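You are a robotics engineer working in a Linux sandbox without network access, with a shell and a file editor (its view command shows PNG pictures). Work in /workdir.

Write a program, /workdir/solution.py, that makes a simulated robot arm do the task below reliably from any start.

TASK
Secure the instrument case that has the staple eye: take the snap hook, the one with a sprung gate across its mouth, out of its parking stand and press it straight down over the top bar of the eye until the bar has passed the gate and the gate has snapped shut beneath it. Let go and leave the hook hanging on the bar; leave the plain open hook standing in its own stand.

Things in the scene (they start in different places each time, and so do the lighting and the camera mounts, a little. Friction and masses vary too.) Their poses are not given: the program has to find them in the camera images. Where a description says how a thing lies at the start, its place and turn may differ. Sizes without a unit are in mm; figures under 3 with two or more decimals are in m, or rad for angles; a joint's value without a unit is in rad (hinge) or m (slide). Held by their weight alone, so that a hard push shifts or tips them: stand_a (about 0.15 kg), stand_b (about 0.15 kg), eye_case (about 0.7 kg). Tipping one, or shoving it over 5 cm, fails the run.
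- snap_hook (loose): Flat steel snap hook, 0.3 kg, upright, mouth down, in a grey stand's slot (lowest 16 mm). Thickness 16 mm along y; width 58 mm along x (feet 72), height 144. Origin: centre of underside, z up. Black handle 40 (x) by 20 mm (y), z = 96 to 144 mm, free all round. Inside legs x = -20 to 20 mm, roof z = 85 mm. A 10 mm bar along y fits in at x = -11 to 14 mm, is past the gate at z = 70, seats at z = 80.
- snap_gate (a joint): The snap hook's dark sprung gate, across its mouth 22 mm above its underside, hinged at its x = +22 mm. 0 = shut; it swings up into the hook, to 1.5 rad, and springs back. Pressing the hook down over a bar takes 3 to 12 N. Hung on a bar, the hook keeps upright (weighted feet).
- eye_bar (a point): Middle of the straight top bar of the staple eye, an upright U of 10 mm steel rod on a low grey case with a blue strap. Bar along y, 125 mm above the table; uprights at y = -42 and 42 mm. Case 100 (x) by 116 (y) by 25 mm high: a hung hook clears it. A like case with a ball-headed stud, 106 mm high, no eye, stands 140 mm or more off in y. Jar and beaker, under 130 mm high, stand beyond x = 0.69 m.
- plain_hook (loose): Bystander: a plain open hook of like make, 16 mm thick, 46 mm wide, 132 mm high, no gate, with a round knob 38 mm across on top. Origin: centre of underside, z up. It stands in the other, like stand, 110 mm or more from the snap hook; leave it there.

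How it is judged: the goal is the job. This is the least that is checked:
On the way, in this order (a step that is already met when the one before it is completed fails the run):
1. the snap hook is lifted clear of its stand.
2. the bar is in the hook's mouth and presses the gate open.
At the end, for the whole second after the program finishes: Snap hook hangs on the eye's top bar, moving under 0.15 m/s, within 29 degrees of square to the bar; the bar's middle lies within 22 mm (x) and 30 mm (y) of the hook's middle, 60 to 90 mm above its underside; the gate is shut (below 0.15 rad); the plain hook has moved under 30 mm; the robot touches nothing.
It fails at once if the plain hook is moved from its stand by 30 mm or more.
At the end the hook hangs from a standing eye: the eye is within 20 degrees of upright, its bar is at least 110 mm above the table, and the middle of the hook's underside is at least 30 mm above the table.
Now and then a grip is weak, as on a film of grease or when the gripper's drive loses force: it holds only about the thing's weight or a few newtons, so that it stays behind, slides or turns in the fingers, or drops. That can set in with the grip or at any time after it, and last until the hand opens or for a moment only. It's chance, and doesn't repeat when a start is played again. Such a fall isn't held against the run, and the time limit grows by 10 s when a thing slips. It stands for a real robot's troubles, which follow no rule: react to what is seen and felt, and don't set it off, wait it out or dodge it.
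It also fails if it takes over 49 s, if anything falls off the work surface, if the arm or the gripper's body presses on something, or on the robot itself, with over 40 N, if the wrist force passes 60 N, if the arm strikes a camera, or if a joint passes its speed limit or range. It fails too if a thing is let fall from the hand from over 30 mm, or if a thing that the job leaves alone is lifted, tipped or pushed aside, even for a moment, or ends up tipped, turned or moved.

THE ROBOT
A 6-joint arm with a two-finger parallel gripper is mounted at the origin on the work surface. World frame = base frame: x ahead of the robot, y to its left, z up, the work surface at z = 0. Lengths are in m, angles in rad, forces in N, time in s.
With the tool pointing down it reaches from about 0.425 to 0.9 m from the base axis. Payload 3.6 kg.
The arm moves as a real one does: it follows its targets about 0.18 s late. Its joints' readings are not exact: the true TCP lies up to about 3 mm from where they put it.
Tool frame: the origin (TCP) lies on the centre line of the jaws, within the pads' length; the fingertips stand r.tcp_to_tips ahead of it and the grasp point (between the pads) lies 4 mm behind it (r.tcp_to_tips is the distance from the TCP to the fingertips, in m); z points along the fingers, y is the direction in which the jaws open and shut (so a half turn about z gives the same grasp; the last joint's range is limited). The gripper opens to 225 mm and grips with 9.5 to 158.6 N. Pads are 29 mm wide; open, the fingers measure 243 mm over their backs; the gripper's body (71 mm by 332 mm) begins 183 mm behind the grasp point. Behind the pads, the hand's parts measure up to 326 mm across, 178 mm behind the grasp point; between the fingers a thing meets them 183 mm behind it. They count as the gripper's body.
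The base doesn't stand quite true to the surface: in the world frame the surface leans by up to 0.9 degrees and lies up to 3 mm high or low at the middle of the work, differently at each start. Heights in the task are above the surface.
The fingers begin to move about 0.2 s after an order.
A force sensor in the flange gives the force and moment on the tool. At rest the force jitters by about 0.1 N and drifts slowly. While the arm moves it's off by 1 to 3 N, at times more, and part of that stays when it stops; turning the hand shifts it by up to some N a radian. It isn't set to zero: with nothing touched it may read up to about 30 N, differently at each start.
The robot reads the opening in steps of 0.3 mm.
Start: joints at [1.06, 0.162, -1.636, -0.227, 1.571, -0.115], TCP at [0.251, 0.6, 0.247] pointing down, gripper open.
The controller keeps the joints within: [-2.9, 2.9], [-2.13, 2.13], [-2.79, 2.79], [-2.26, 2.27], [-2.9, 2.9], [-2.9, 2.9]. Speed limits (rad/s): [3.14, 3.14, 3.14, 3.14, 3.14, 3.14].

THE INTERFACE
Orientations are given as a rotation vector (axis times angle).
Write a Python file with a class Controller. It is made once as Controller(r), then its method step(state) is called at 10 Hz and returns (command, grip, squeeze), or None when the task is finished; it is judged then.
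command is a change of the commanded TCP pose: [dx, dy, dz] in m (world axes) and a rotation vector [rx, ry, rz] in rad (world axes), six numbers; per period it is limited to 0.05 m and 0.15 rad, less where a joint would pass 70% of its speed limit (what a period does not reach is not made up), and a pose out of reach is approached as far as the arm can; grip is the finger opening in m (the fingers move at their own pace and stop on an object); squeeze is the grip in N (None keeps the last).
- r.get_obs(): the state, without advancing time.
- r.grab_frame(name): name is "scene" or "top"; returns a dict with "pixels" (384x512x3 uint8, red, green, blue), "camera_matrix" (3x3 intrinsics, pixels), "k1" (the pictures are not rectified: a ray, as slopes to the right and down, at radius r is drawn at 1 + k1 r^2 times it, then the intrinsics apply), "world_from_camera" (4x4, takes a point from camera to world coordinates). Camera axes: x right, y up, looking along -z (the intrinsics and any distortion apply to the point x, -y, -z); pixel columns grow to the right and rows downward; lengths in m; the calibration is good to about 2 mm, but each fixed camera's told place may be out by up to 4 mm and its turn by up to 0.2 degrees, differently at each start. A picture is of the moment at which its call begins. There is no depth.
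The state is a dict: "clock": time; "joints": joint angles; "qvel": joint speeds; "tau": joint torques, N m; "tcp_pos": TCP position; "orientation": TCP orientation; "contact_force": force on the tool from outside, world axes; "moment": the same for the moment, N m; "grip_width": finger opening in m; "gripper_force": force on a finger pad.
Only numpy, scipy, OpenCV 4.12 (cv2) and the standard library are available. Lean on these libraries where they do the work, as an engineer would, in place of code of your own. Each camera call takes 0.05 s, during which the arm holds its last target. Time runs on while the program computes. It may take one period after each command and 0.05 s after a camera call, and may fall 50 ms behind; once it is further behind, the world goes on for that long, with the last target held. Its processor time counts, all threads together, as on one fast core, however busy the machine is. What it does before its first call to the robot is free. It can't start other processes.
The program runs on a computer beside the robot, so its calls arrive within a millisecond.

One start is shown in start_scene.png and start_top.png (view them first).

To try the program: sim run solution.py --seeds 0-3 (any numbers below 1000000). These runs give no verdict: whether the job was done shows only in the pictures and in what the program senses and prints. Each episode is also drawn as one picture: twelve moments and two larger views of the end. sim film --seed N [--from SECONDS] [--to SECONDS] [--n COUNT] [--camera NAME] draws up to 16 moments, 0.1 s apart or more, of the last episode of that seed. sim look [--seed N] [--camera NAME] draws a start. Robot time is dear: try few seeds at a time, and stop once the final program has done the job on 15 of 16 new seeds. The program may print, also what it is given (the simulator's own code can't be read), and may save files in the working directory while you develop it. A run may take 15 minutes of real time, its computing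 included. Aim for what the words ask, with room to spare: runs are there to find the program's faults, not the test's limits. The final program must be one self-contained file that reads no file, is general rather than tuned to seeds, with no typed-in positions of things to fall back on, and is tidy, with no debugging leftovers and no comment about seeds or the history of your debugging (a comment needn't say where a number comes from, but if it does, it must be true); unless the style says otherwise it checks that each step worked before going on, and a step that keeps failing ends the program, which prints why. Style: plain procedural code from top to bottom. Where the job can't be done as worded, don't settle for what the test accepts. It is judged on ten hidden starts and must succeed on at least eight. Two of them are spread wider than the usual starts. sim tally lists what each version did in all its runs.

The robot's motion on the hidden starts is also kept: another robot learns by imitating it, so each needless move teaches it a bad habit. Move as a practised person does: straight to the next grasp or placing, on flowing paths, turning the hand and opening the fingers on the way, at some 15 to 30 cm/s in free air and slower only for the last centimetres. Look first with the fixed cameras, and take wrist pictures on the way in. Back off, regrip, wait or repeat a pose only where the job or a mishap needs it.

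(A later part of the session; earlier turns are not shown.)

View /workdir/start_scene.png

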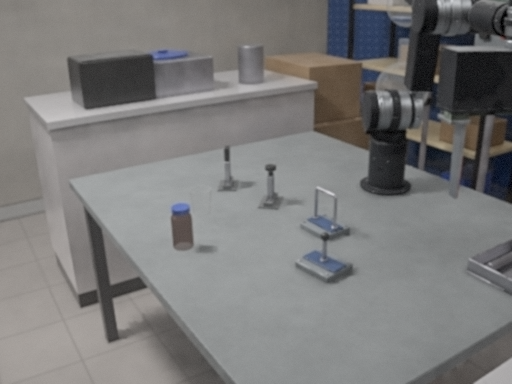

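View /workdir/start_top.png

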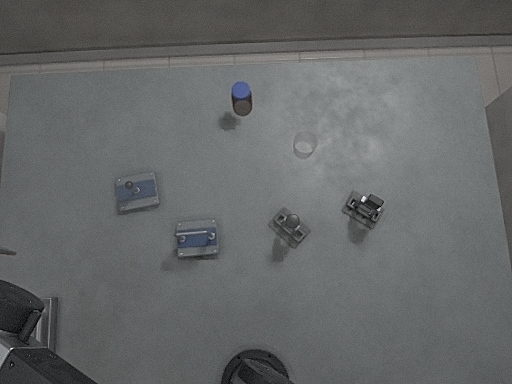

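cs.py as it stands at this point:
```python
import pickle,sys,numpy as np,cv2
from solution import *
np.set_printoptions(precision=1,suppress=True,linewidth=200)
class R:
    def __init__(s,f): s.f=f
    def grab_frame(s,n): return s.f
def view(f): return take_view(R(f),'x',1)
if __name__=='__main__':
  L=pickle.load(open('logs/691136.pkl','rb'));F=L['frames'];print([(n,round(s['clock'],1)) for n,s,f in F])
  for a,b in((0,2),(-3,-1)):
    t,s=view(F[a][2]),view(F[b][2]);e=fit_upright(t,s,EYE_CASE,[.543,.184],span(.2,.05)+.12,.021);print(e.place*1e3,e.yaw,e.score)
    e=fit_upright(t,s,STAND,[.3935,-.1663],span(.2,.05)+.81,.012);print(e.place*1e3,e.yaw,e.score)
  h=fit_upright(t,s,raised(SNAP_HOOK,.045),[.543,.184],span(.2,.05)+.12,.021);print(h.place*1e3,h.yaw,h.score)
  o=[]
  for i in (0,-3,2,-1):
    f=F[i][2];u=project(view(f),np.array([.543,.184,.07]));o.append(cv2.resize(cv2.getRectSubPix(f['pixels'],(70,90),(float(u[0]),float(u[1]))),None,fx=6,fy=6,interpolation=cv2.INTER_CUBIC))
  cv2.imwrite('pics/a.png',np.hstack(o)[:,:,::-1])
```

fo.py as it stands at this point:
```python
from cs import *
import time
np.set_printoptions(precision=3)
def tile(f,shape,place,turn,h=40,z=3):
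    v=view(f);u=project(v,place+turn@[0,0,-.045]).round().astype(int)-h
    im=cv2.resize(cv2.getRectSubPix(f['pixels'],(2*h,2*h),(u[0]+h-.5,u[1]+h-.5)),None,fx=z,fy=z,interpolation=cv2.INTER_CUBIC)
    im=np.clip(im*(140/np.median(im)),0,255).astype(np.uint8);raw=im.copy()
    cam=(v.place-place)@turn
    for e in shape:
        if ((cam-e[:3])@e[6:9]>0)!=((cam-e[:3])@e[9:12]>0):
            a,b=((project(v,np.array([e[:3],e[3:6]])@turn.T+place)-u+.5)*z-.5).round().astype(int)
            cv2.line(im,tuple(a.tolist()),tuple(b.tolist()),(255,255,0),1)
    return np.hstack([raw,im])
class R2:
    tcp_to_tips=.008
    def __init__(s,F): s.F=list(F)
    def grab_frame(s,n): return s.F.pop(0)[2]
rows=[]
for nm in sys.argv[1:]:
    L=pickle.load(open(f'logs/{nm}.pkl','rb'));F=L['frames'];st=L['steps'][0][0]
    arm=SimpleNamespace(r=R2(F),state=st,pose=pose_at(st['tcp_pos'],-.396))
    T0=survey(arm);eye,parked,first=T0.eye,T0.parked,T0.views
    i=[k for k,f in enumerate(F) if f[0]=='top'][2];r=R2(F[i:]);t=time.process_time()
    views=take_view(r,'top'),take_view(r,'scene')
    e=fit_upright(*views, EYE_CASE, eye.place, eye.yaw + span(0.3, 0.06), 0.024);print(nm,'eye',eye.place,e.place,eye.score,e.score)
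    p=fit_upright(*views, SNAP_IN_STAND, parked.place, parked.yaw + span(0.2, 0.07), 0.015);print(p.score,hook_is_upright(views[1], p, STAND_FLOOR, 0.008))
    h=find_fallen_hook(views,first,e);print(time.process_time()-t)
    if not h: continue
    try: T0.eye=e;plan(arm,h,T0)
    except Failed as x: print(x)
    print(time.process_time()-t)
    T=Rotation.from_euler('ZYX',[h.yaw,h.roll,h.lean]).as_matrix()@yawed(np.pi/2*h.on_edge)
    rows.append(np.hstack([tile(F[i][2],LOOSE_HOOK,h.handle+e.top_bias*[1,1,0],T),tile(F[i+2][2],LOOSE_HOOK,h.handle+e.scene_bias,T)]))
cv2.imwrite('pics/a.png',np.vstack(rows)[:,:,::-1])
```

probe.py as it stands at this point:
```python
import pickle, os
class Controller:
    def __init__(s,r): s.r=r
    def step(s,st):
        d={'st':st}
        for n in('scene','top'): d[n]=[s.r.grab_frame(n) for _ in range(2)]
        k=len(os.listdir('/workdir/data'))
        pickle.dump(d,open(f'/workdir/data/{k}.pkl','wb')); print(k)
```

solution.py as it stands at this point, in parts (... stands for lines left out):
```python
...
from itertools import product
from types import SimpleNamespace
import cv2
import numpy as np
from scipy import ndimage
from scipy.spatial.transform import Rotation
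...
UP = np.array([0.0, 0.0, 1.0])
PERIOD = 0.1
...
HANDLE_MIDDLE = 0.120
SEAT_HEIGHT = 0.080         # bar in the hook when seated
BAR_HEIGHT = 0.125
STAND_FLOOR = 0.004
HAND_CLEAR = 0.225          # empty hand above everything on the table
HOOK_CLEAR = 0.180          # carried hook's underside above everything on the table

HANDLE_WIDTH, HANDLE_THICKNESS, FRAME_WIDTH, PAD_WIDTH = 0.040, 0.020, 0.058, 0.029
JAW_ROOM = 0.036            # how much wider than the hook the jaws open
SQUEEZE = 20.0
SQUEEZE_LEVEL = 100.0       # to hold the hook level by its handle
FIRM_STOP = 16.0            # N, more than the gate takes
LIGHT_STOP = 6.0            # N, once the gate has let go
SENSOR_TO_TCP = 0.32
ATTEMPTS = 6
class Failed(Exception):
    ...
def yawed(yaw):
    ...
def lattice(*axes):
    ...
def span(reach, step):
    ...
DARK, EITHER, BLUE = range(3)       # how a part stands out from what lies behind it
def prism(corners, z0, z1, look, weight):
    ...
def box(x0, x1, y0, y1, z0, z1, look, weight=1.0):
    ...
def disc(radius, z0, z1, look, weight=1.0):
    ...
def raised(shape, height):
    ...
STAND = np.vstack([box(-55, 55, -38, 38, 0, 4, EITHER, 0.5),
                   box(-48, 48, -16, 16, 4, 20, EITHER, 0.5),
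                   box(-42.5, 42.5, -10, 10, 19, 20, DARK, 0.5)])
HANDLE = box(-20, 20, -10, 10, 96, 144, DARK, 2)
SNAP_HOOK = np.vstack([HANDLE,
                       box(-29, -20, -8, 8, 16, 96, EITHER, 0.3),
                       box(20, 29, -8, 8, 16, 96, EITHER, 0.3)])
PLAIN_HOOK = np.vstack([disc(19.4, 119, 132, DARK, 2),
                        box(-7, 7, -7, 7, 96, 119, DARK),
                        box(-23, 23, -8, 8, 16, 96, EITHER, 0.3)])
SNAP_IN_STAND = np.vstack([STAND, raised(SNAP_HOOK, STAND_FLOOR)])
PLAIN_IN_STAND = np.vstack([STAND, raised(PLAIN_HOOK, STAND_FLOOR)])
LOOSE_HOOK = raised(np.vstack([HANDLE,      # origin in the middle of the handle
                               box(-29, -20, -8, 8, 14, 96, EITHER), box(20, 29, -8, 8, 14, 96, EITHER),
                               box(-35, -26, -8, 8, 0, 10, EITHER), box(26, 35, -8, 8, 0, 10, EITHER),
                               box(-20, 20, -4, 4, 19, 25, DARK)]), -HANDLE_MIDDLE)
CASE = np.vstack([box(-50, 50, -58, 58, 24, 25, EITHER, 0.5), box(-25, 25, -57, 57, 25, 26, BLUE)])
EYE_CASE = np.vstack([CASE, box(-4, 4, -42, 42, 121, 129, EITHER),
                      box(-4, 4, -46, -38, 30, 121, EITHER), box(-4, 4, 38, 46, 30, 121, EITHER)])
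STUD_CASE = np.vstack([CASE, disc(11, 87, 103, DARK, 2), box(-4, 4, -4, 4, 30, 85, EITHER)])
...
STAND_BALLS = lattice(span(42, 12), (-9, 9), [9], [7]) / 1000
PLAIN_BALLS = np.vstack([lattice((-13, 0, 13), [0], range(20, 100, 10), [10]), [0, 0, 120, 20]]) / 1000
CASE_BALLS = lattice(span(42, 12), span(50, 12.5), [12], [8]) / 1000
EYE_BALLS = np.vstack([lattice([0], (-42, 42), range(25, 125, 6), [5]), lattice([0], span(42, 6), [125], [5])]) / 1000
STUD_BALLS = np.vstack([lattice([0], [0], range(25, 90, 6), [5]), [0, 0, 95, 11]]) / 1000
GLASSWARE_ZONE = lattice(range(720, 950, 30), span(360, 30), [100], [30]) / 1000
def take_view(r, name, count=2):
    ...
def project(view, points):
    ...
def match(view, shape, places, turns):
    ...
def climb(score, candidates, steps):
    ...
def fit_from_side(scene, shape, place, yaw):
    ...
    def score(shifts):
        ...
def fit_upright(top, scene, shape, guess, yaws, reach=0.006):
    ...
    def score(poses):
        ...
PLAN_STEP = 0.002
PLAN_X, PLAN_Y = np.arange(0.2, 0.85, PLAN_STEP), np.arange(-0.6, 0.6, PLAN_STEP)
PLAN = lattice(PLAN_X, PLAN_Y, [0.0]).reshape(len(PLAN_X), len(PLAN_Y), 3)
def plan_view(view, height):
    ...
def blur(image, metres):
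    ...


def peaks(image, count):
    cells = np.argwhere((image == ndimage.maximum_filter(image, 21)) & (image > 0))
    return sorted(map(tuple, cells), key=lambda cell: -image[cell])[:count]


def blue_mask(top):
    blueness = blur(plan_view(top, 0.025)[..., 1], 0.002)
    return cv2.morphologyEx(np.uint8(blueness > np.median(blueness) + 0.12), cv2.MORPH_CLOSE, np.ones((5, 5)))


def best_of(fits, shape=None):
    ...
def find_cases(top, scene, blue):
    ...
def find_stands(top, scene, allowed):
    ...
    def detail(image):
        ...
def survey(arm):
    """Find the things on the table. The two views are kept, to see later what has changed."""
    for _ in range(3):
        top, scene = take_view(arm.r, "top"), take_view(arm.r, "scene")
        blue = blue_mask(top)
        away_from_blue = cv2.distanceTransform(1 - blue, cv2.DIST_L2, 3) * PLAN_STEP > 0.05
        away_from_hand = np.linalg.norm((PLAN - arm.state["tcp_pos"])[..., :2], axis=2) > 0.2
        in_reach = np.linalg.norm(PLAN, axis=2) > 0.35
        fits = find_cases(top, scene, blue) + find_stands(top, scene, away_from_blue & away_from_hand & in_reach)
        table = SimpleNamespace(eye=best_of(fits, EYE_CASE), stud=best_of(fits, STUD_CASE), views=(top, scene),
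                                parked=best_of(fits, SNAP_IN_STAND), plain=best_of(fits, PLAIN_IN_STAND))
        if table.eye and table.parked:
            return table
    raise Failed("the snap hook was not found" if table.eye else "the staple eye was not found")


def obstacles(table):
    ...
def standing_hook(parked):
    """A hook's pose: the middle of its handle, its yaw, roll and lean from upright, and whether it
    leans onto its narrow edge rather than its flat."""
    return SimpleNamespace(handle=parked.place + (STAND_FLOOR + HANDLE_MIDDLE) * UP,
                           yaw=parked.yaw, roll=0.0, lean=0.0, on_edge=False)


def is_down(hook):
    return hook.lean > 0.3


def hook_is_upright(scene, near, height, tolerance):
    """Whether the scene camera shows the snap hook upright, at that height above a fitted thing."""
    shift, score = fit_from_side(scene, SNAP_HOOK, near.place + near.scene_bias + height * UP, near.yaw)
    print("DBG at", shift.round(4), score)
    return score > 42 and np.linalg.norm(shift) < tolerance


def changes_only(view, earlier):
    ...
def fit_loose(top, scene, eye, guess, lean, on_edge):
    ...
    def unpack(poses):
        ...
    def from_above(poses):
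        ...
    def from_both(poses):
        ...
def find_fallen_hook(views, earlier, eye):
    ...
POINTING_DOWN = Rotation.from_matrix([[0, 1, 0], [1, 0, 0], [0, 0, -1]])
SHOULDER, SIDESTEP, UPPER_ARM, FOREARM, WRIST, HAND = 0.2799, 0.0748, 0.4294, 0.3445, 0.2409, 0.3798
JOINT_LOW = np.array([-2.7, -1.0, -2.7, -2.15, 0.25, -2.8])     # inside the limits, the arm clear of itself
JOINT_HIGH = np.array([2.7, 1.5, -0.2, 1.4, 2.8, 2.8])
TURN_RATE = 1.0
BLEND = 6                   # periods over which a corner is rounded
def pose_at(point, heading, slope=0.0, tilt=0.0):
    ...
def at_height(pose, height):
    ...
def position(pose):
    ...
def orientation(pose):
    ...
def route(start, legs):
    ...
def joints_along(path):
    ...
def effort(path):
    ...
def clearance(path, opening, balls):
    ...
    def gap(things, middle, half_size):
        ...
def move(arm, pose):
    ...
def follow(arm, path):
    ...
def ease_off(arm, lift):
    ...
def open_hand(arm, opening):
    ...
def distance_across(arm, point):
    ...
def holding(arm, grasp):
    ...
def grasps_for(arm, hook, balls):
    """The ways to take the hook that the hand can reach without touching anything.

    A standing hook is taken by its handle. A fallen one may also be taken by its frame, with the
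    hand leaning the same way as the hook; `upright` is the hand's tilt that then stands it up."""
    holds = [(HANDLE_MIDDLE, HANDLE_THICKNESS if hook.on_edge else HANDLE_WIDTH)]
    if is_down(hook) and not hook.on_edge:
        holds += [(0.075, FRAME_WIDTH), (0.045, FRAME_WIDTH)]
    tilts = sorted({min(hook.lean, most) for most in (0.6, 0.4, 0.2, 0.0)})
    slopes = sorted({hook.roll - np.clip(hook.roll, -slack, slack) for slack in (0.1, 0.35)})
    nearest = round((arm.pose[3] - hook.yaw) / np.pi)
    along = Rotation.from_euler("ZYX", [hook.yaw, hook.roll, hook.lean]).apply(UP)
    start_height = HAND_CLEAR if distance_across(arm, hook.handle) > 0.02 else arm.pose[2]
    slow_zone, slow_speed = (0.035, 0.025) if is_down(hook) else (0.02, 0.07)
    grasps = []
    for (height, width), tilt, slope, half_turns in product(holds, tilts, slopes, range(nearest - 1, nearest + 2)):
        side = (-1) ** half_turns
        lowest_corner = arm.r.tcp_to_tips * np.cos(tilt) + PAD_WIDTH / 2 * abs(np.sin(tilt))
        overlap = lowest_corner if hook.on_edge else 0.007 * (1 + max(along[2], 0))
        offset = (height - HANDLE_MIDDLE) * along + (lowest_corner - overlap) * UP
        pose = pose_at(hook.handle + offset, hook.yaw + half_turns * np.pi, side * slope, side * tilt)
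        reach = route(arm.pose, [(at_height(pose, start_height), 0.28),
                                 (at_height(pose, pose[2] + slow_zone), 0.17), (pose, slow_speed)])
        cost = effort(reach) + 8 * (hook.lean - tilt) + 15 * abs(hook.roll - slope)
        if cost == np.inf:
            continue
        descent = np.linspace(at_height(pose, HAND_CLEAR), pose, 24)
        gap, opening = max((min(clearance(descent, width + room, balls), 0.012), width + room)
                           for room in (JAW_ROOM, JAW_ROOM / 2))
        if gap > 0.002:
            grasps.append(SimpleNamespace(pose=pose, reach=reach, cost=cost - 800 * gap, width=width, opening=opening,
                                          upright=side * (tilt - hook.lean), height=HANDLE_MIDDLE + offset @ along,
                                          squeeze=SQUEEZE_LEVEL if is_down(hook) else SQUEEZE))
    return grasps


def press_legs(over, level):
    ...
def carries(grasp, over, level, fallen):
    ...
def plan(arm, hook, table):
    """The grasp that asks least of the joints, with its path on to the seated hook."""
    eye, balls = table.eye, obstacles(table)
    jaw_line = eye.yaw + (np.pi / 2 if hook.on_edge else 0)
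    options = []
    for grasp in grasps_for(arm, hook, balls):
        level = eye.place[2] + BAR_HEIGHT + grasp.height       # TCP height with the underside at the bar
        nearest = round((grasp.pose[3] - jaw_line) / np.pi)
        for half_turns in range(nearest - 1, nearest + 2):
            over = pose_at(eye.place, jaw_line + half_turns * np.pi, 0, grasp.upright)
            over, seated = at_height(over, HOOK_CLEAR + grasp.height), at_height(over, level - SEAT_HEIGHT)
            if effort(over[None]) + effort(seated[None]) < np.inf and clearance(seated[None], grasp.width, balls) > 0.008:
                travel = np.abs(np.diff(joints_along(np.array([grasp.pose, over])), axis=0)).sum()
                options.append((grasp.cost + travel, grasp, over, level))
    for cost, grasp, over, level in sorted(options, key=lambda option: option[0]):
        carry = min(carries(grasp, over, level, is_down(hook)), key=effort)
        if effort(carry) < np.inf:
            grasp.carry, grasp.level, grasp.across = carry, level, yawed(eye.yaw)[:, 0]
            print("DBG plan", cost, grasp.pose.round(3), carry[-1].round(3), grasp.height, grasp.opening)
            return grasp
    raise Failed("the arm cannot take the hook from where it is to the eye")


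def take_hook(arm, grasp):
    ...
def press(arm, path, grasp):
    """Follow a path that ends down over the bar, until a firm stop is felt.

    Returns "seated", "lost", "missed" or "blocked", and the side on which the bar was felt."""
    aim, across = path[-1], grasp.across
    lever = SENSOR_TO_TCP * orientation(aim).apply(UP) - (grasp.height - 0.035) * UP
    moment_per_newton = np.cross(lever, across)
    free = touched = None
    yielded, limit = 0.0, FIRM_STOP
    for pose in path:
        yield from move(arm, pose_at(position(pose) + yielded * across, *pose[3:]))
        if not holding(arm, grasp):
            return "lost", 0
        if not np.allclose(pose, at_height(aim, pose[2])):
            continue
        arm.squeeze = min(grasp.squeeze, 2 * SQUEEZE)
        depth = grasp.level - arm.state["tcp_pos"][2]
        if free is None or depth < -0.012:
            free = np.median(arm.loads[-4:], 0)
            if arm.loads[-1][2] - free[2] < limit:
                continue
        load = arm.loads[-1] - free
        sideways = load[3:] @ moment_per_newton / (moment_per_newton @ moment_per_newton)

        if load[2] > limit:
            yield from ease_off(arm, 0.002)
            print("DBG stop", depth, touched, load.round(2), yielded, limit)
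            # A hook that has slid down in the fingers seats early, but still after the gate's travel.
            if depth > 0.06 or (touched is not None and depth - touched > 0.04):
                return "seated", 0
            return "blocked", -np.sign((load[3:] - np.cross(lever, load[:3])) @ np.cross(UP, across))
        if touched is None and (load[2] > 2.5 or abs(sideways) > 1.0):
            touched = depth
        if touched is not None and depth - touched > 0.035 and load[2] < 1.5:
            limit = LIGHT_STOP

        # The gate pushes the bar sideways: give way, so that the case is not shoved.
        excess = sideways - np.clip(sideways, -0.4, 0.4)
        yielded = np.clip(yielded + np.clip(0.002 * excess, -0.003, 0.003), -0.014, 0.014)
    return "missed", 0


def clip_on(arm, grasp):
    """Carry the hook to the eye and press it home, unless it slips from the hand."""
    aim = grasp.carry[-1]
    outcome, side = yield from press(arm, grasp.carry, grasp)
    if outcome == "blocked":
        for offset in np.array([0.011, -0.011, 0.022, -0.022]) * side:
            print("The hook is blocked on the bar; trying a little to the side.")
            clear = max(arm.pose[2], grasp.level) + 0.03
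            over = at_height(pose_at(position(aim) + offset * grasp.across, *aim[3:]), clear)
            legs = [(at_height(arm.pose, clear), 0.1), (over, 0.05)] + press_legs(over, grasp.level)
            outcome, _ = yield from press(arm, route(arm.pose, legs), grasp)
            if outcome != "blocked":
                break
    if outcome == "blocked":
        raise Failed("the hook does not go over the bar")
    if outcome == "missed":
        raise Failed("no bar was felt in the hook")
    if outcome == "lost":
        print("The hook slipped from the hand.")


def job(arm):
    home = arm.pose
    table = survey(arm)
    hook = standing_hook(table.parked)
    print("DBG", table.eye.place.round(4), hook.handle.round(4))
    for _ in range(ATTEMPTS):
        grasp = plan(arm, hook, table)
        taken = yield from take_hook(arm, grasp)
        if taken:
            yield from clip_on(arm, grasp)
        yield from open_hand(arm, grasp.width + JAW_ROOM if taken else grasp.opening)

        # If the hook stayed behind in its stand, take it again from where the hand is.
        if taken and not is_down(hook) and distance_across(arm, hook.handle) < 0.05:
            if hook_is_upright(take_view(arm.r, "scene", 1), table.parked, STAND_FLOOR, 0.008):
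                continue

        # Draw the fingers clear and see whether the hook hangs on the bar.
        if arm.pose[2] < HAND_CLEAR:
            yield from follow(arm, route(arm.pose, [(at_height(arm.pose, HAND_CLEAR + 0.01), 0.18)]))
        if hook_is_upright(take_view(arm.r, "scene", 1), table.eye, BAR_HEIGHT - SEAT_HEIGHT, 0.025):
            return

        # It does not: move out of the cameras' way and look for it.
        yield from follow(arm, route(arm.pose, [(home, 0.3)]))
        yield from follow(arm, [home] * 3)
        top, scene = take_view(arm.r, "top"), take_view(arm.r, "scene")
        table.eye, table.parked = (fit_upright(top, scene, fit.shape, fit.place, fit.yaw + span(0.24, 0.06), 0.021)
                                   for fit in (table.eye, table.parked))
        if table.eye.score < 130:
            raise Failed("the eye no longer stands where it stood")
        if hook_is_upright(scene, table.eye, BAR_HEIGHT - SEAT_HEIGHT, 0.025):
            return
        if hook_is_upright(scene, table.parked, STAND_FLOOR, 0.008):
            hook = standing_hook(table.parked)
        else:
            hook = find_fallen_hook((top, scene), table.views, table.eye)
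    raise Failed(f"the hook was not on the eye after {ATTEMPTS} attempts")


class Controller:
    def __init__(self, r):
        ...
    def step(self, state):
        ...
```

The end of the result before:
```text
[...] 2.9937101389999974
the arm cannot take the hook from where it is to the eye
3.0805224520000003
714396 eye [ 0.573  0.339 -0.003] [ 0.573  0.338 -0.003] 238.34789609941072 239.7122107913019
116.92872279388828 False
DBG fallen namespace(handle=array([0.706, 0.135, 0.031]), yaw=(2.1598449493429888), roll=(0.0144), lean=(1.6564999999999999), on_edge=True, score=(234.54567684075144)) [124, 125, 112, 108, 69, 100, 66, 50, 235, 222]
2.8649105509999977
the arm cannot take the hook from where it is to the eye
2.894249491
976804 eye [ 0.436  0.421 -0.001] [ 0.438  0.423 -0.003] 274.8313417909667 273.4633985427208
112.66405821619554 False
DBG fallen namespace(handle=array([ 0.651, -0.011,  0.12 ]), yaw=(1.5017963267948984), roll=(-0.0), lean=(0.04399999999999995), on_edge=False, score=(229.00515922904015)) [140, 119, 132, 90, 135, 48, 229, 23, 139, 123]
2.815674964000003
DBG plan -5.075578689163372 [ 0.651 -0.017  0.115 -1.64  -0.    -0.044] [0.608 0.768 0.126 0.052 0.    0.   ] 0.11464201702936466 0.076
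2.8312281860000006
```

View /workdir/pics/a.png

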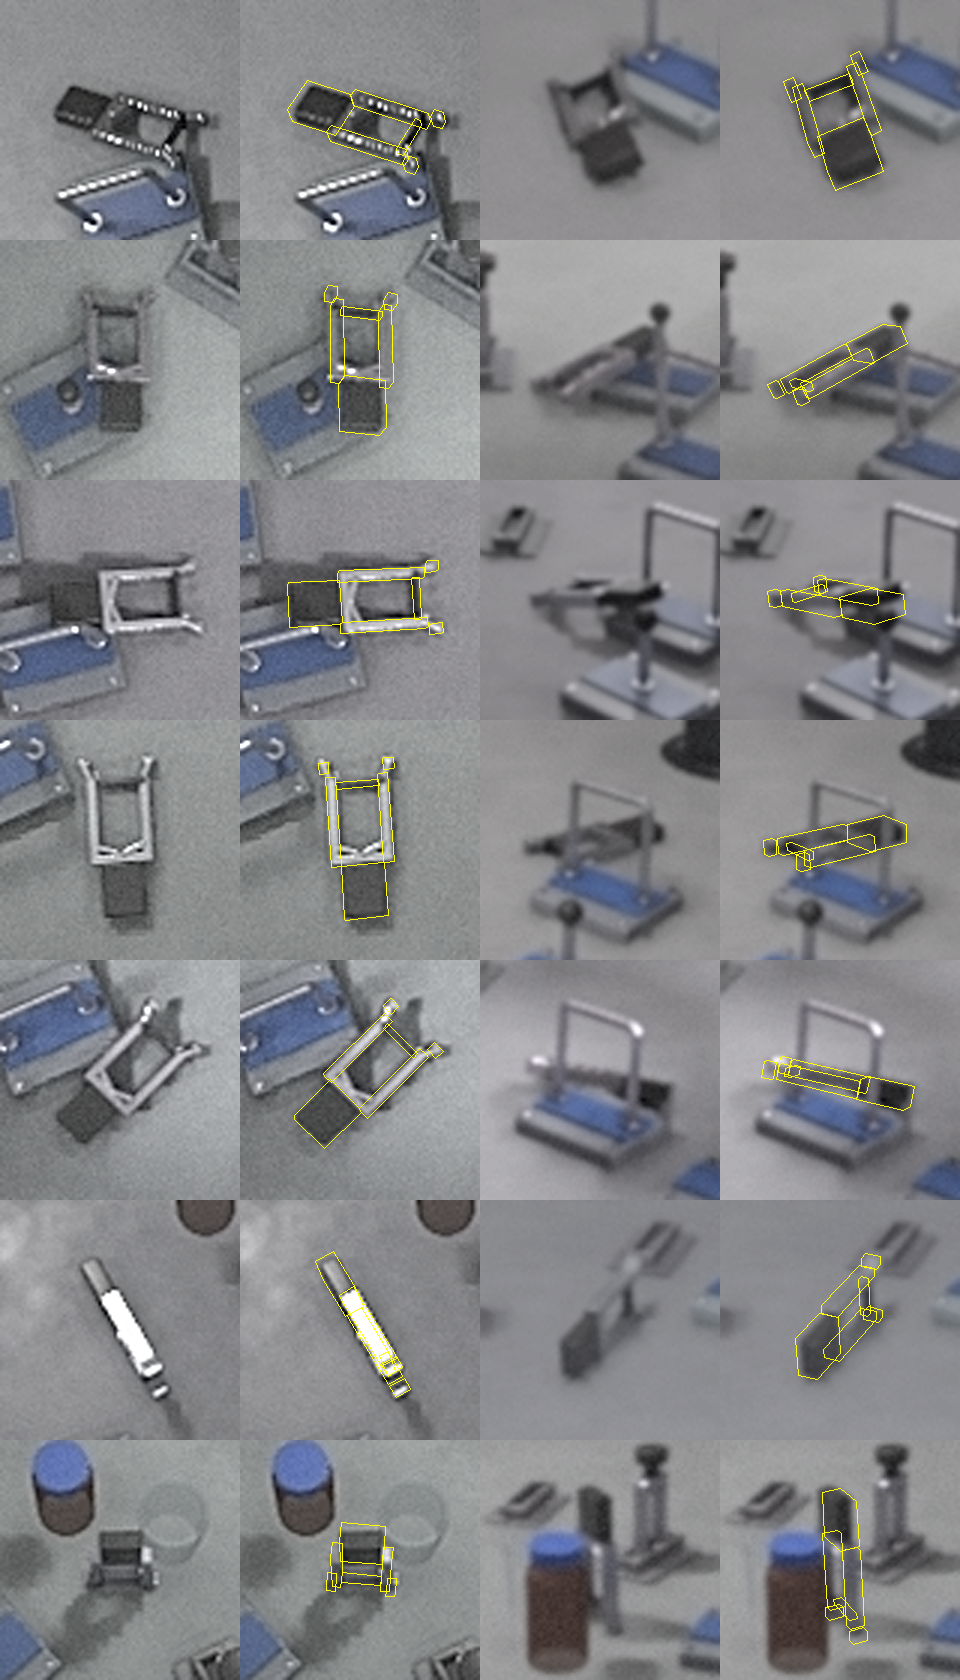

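```bash
cd /workdir; mk(){ (cat solution.py; echo "DROP=$1"; cat wrap.py) > dev.py; }; mk None; sim run dev.py --seeds 100-107 | grep -v -E "DBG plan|printed|drawn"
```

```text
seed 100: ran (15.32 s, 0.37 s of it while the program computed)
  peaks (forces smoothed over 0.04 s; joint_speed as a share of its limit): {'wrist_N': 10.24, 'joint_speed': 0.19}
    LOG 960570
    DBG [ 0.6116  0.0657 -0.0016] [ 0.5516 -0.3124  0.126 ]
    DBG stop 0.07374350086331988 0.016229692152788328 [-4.43 -0.6  11.59 -0.39  1.75 -0.  ] 0.00922373623135477 6.0
    DBG at [-0.0071  0.0042  0.0065] 83.28801341056824
    The snap hook hangs on the eye.
seed 101: ran (14.34 s, 0.29 s of it while the program computed)
  peaks (forces smoothed over 0.04 s; joint_speed as a share of its limit): {'wrist_N': 11.83, 'joint_speed': 0.37}
    LOG 102585
    DBG [ 0.4789  0.1833 -0.0035] [ 0.5782 -0.0504  0.1186]
    DBG stop 0.08116389536937352 0.022758150337152283 [-5.57 -1.53 12.61 -0.54  2.15 -0.  ] 0.01149768926902294 6.0
    DBG at [-0.0025  0.0019 -0.0064] 90.59789611101151
    The snap hook hangs on the eye.
seed 102: ran (15.67 s, 0.33 s of it while the program computed)
  peaks (forces smoothed over 0.04 s; joint_speed as a share of its limit): {'wrist_N': 17.35, 'joint_speed': 0.22}
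    LOG 748910
    DBG [ 0.386   0.2091 -0.0012] [ 0.3779 -0.2914  0.1223]
    DBG stop 0.07255732526982697 0.014369755653000305 [-3.   -1.64 14.07 -0.58  1.43 -0.02] 0.0063462123355127985 6.0
    DBG at [-0.002   0.0019  0.0013] 90.66356084048748
    The snap hook hangs on the eye.
seed 103: ran (15.52 s, 0.38 s of it while the program computed)
  peaks (forces smoothed over 0.04 s; joint_speed as a share of its limit): {'wrist_N': 15.09, 'joint_speed': 0.2}
    LOG 188543
    DBG [ 0.4507  0.2364 -0.0013] [ 0.5935 -0.2006  0.1238]
    DBG stop 0.07660120586225619 0.01724276369732977 [ 1.96  0.09  8.34 -0.11 -0.58  0.01] -0.011 6.0
    DBG at [-0.0005  0.0004  0.001 ] 83.28048213124274
    The snap hook hangs on the eye.
seed 104: ran (16.15 s, 0.3 s of it while the program computed)
  peaks (forces smoothed over 0.04 s; joint_speed as a share of its limit): {'wrist_N': 24.89, 'joint_speed': 0.2}
    LOG 644488
    DBG [ 0.4476  0.0619 -0.0015] [ 0.455  -0.4187  0.1236]
    DBG stop 0.07202014127329343 0.014799831017620585 [-5.53  0.86 19.09  0.19  2.36 -0.05] 0.009764691969757917 6.0
    DBG at [-0.0017  0.0012 -0.0012] 91.10636939406396
    The snap hook hangs on the eye.
seed 105: ran (16.99 s, 0.34 s of it while the program computed)
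  peaks (forces smoothed over 0.04 s; joint_speed as a share of its limit): {'wrist_N': 13.06, 'joint_speed': 0.2}
    LOG 699358
    DBG [0.4445 0.3469 0.0055] [ 0.4601 -0.3439  0.129 ]
    DBG stop 0.07858747652854081 0.01787198572365209 [ 0.98 -0.49  6.52  0.1  -0.49  0.02] -0.011 6.0
    DBG at [-0.0022  0.0021 -0.001 ] 81.58633585274221
    The snap hook hangs on the eye.
seed 106: ran (14.38 s, 0.33 s of it while the program computed)
  peaks (forces smoothed over 0.04 s; joint_speed as a share of its limit): {'wrist_N': 20.27, 'joint_speed': 0.31}
    LOG 311788
    DBG [0.4845 0.3429 0.0012] [ 0.5052 -0.059   0.1243]
    DBG stop 0.07510722203282191 0.01777829152328328 [-4.56 -2.68 15.94 -0.9   1.93  0.04] 0.008770106880729402 6.0
    DBG at [-0.0022  0.002  -0.0005] 104.65929073244332
    The snap hook hangs on the eye.
seed 107: ran (15.98 s, 0.33 s of it while the program computed)
  peaks (forces smoothed over 0.04 s; joint_speed as a share of its limit): {'wrist_N': 14.07, 'joint_speed': 0.23}
    LOG 919748
    DBG [ 0.5202 -0.0058 -0.004 ] [ 0.5106 -0.4072  0.1238]
    DBG stop 0.07499991940370754 0.015741760758845036 [-5.660e+00  4.700e-01  1.353e+01  2.400e-01  1.970e+00 -1.000e-02] 0.010026872177084721 6.0
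    DBG at [ 0.0001 -0.0001  0.005 ] 85.89135985076427
    The snap hook hangs on the eye.
8 run
```

```bash
cd /workdir; python3 - <<'E'
s=open('solution.py').read()
def rep(a,b):
    global s
    assert a in s,a
    s=s.replace(a,b)
def between(a,b,new):
    global s
    i=s.index(a);j=s.index(b,i);s=s[:i]+new+s[j:]
rep('HANDLE_WIDTH, HANDLE_THICKNESS, FRAME_WIDTH, PAD_WIDTH = 0.040, 0.020, 0.058, 0.029','HANDLE_WIDTH, FRAME_WIDTH, PAD_WIDTH = 0.040, 0.058, 0.029')
rep('HANDLE_THICKNESS if hook.on_edge else HANDLE_WIDTH','HANDLE_WIDTH');rep('is_down(hook) and not hook.on_edge','is_down(hook)')
rep('lowest_corner if hook.on_edge else 0.007','0.007')
rep('''    jaw_line = eye.yaw + (np.pi / 2 if hook.on_edge else 0)\n''','')
rep('- jaw_line)','- eye.yaw)');rep('jaw_line + half_turns','eye.yaw + half_turns')
rep('grasp.carry, grasp.level, grasp.across = carry, level, yawed(eye.yaw)[:, 0]','grasp.carry, grasp.level = carry, level')
rep('''    aim, across = path[-1], grasp.across''','''    aim = path[-1]
    across = yawed(aim[3])[:, 0]''')
rep('offset * grasp.across','offset * yawed(aim[3])[:, 0]')
rep('''    along = Rotation.from_euler("ZYX", [hook.yaw, hook.roll, hook.lean]).apply(UP)
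''','''    along = long_axis(hook)
''')
rep('def hook_is_upright','''def long_axis(hook):
    return Rotation.from_euler("ZYX", [hook.yaw, hook.roll, hook.lean]).apply(UP)


def hook_is_upright''')
rep('''PLAIN_IN_STAND = np''','''SNAP_ON_BAR = raised(SNAP_HOOK, BAR_HEIGHT - SEAT_HEIGHT)
PLAIN_IN_STAND = np''')
rep('''def blue_mask(top):''','''def blue_mask(top, threshold):''');rep('np.median(blueness) + 0.12)','np.median(blueness) + threshold)')
rep('''    for _ in range(3):
        top, scene = take''','''    for threshold in (0.12, 0.06, 0.2):
        top, scene = take''');rep('blue_mask(top)','blue_mask(top, threshold)')
between('def job(arm)','class Controller','''def lay_flat(arm, hook, table):
    """Nudge a hook that lies on its narrow edge over onto its flat, with the inside of a finger."""
    opening = HANDLE_WIDTH + JAW_ROOM
    frame_top = hook.handle - 0.06 * long_axis(hook) + 0.024 * UP
    nearest = round((arm.pose[3] - hook.yaw) / np.pi)
    options = []
    for half_turns, sweep in product(range(nearest - 1, nearest + 2), (-0.06, 0.06)):
        heading = hook.yaw + half_turns * np.pi
        start, end = (pose_at(frame_top + shift * yawed(heading)[:, 0], heading) for shift in (0, sweep))
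        path = route(arm.pose, [(at_height(start, HAND_CLEAR), 0.28), (start, 0.15), (end, 0.05)])
        gap = clearance(path, opening, obstacles(table))
        if effort(path) < np.inf and gap > 0.005:
            options.append((effort(path) - 100 * min(gap, 0.05), path))
    if not options:
        raise Failed("the hook lies on its edge with no room to lay it flat")
    arm.grip = opening
    yield from follow(arm, min(options, key=lambda option: option[0])[1])


def look_again(arm, table):
    """With the arm out of the way, find the hook after a mishap. Returns None if it hangs on the eye."""
    top, scene = take_view(arm.r, "top"), take_view(arm.r, "scene")

    def refit(fit, shape):
        return fit_upright(top, scene, shape, fit.place, fit.yaw + span(0.24, 0.06), 0.021)

    table.eye, table.parked = refit(table.eye, EYE_CASE), refit(table.parked, SNAP_IN_STAND)
    if table.eye.score < 130:
        raise Failed("the eye no longer stands where it stood")
    print("DBG hung", refit(table.eye, SNAP_ON_BAR).score)
    if refit(table.eye, SNAP_ON_BAR).score > 105:
        return None
    if hook_is_upright(scene, table.parked, STAND_FLOOR, 0.012):
        return standing_hook(table.parked)
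    return find_fallen_hook((top, scene), table.views, table.eye)


def job(arm):
    home = arm.pose
    table = survey(arm)
    hook = standing_hook(table.parked)
    print("DBG", table.eye.place.round(4), hook.handle.round(4))
    for _ in range(ATTEMPTS):
        if hook.on_edge:
            yield from lay_flat(arm, hook, table)
        else:
            grasp = plan(arm, hook, table)
            taken = yield from take_hook(arm, grasp)
            if taken:
                yield from clip_on(arm, grasp)
            yield from open_hand(arm, grasp.width + JAW_ROOM if taken else grasp.opening)

            # If the hook stayed behind in its stand, take it again from where the hand is.
            if taken and not is_down(hook) and distance_across(arm, hook.handle) < 0.05:
                if hook_is_upright(take_view(arm.r, "scene", 1), table.parked, STAND_FLOOR, 0.012):
                    continue

        # Draw the fingers clear and see whether the hook hangs on the bar.
        if arm.pose[2] < HAND_CLEAR:
            yield from follow(arm, route(arm.pose, [(at_height(arm.pose, HAND_CLEAR + 0.01), 0.18)]))
        if hook_is_upright(take_view(arm.r, "scene", 1), table.eye, BAR_HEIGHT - SEAT_HEIGHT, 0.025):
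            return

        # It is not seen there: move out of the cameras' way and look for it.
        yield from follow(arm, [*route(arm.pose, [(home, 0.3)]), home, home, home])
        hook = look_again(arm, table)
        if hook is None:
            return
    raise Failed(f"the hook was not on the eye after {ATTEMPTS} attempts")


''')
open('solution.py','w').write(s)
E
sed -i "s/k=len(os.listdir('\/workdir\/data'))/k='p%d'%int(abs(st['contact_force'][0])*1e6)/" probe.py; sim run probe.py --seeds 200-229 | tail -1
cat > mg.py <<'E'
import solution as S,glob,pickle
from solution import *
import fo_t
class R:
    tcp_to_tips=.008
    def __init__(s,d): s.d=d;s.i=0
    def grab_frame(s,n): s.i+=1; return s.d[n][s.i%2]
S.print=lambda *a:0
tiles=[]
for f in sorted(glob.glob('data/p*.pkl')):
    d=pickle.load(open(f,'rb'));r=R(d);arm=SimpleNamespace(r=r,state=d['st'],pose=pose_at(d['st']['tcp_pos'],-.396))
    try: T=survey(arm)
    except Failed as x: print(f,x);continue
    t,s=T.views;alt=lambda F,sh:fit_upright(t,s,sh,F.place+F.top_bias,F.yaw+span(.07,.07)).score if F else 0
    plan(arm,standing_hook(T.parked),T)
    print(r.i,'eye %3.0f/%3.0f stud %3.0f/%3.0f snap %3.0f/%3.0f plain %3.0f/%3.0f'%(T.eye.score,alt(T.eye,STUD_CASE),T.stud.score if T.stud else 0,alt(T.stud,EYE_CASE),T.parked.score,alt(T.parked,PLAIN_IN_STAND),T.plain.score if T.plain else 0,alt(T.plain,SNAP_IN_STAND)),
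      'emptyhung %3.0f %3.0f'%(fit_upright(t,s,SNAP_ON_BAR,T.eye.place,T.eye.yaw+span(.24,.06),.021).score,fit_from_side(s,SNAP_HOOK,T.eye.place+T.eye.scene_bias+.045*UP,T.eye.yaw)[1]),T.eye.place[:2].round(2),round(T.eye.yaw,2),T.parked.place[:2].round(2),round(T.parked.yaw,2))
    tiles.append(np.hstack([fo_t.tile(d['top'][0],F.shape,F.place+F.top_bias,yawed(F.yaw)) for F in(T.eye,T.parked)]))
cv2.imwrite('pics/a.png',np.vstack([np.hstack(tiles[i:i+5]) for i in range(0,len(tiles)-4,5)])[:,:,::-1])
E
(echo "from cs import *"; sed -n '/^def tile/,/return np.hstack/p' fo.py | sed 's/h=40,z=3/h=30,z=3/; s/\[0,0,-.045\]/[0,0,.06]/; s/np.hstack(\[raw,im\])/im/') > fo_t.py; sed -i '/set_printoptions/d' cs.py; python3 mg.py
```

View /workdir/pics/a.png

```text
30 run
4 eye 256/130 stud 217/157 snap 205/153 plain 204/151 emptyhung  85  37 [0.35 0.25] 0.2 [ 0.43 -0.34] 1.05
4 eye 265/143 stud 221/161 snap 242/224 plain 193/169 emptyhung  51  39 [0.61 0.33] 0.0 [ 0.59 -0.39] 0.63
4 eye 221/113 stud 228/164 snap 194/158 plain 186/166 emptyhung  42  28 [0.51 0.06] 0.18 [ 0.34 -0.25] 0.47
4 eye 242/142 stud 231/160 snap 216/165 plain 192/161 emptyhung  27   9 [0.63 0.11] 0.56 [ 0.41 -0.45] 0.75
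4 eye 258/120 stud 183/116 snap 186/156 plain 202/178 emptyhung  43  11 [0.42 0.39] 0.54 [ 0.42 -0.15] 1.17
4 eye 245/122 stud 237/191 snap 211/148 plain 214/173 emptyhung  29   9 [0.46 0.11] 0.32 [ 0.36 -0.35] 1.03
4 eye 271/157 stud 215/155 snap 225/170 plain 194/152 emptyhung  44  28 [0.6  0.33] 0.48 [ 0.65 -0.22] 0.52
4 eye 246/122 stud 218/155 snap 227/183 plain 197/153 emptyhung  40  12 [0.61 0.1 ] 0.35 [ 0.6  -0.32] 0.64
4 eye 291/141 stud 226/160 snap 227/190 plain 172/137 emptyhung  48  16 [0.44 0.39] 0.46 [ 0.61 -0.25] 0.72
4 eye 259/120 stud 221/169 snap 231/218 plain 199/165 emptyhung  48  12 [0.52 0.05] 0.48 [ 0.58 -0.4 ] 0.85
4 eye 290/139 stud 208/173 snap 214/166 plain 194/160 emptyhung  54  15 [0.53 0.35] 0.28 [ 0.51 -0.36] 0.9
4 eye 257/128 stud 245/195 snap 222/168 plain 172/138 emptyhung  54  14 [0.42 0.2 ] 0.3 [ 0.54 -0.24] 0.9
12 eye 250/129 stud 255/183 snap 180/150 plain 172/159 emptyhung  37  11 [0.45 0.09] 0.46 [ 0.48 -0.3 ] 1.2
4 eye 230/113 stud 235/169 snap 238/190 plain 184/150 emptyhung  41  17 [ 0.48 -0.02] 0.23 [ 0.52 -0.37] 0.55
4 eye 245/126 stud 255/183 snap 229/188 plain 174/149 emptyhung  44  12 [0.46 0.08] 0.52 [ 0.58 -0.35] 0.96
4 eye 246/133 stud 217/156 snap 215/167 plain 207/150 emptyhung  55  21 [0.39 0.31] 0.35 [ 0.45 -0.11] 1.0
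4 eye 268/150 stud 235/177 snap 216/168 plain 198/153 emptyhung  45   9 [0.46 0.41] 0.38 [ 0.65 -0.2 ] 0.39
4 eye 279/135 stud 216/165 snap 205/156 plain 188/142 emptyhung  67  24 [0.45 0.39] 0.03 [ 0.51 -0.36] 1.33
4 eye 281/142 stud 254/178 snap 196/164 plain 185/152 emptyhung  31  17 [0.62 0.13] 0.4 [ 0.56 -0.22] 0.82
4 eye 284/126 stud 234/160 snap 213/177 plain 205/167 emptyhung  64  16 [0.65 0.19] 0.36 [ 0.6  -0.24] 1.56
4 eye 241/151 stud 227/166 snap 231/184 plain 216/167 emptyhung  59  18 [0.57 0.22] 0.3 [ 0.43 -0.21] 0.76
4 eye 258/145 stud 215/152 snap 235/190 plain 196/164 emptyhung  68  36 [0.6  0.34] 0.1 [ 0.57 -0.06] 0.29
4 eye 249/131 stud 235/166 snap 230/180 plain 200/176 emptyhung  48  12 [0.39 0.19] 0.58 [ 0.49 -0.22] 1.26
4 eye 238/126 stud 238/180 snap 230/188 plain 187/161 emptyhung  45  15 [0.47 0.22] 0.09 [ 0.59 -0.23] 0.69
4 eye 272/127 stud 228/190 snap 236/194 plain 217/183 emptyhung  68  22 [0.43 0.21] 0.0 [ 0.6  -0.29] 0.83
4 eye 215/131 stud 245/175 snap 212/153 plain 177/147 emptyhung  39  43 [0.53 0.01] 0.5 [ 0.55 -0.24] 1.05
4 eye 267/126 stud 239/168 snap 215/173 plain 163/136 emptyhung  48  23 [0.41 0.2 ] 0.09 [ 0.4  -0.32] 0.58
4 eye 302/147 stud 237/170 snap 220/160 plain 215/167 emptyhung  48  12 [0.54 0.21] 0.46 [ 0.49 -0.22] 1.17
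4 eye 216/144 stud 243/172 snap 215/170 plain 189/159 emptyhung  43  22 [0.59 0.12] 0.02 [ 0.44 -0.32] 1.03
4 eye 235/110 stud 236/195 snap 207/175 plain 183/152 emptyhung  52  16 [0.45 0.19] 0.25 [ 0.57 -0.18] 0.4
```

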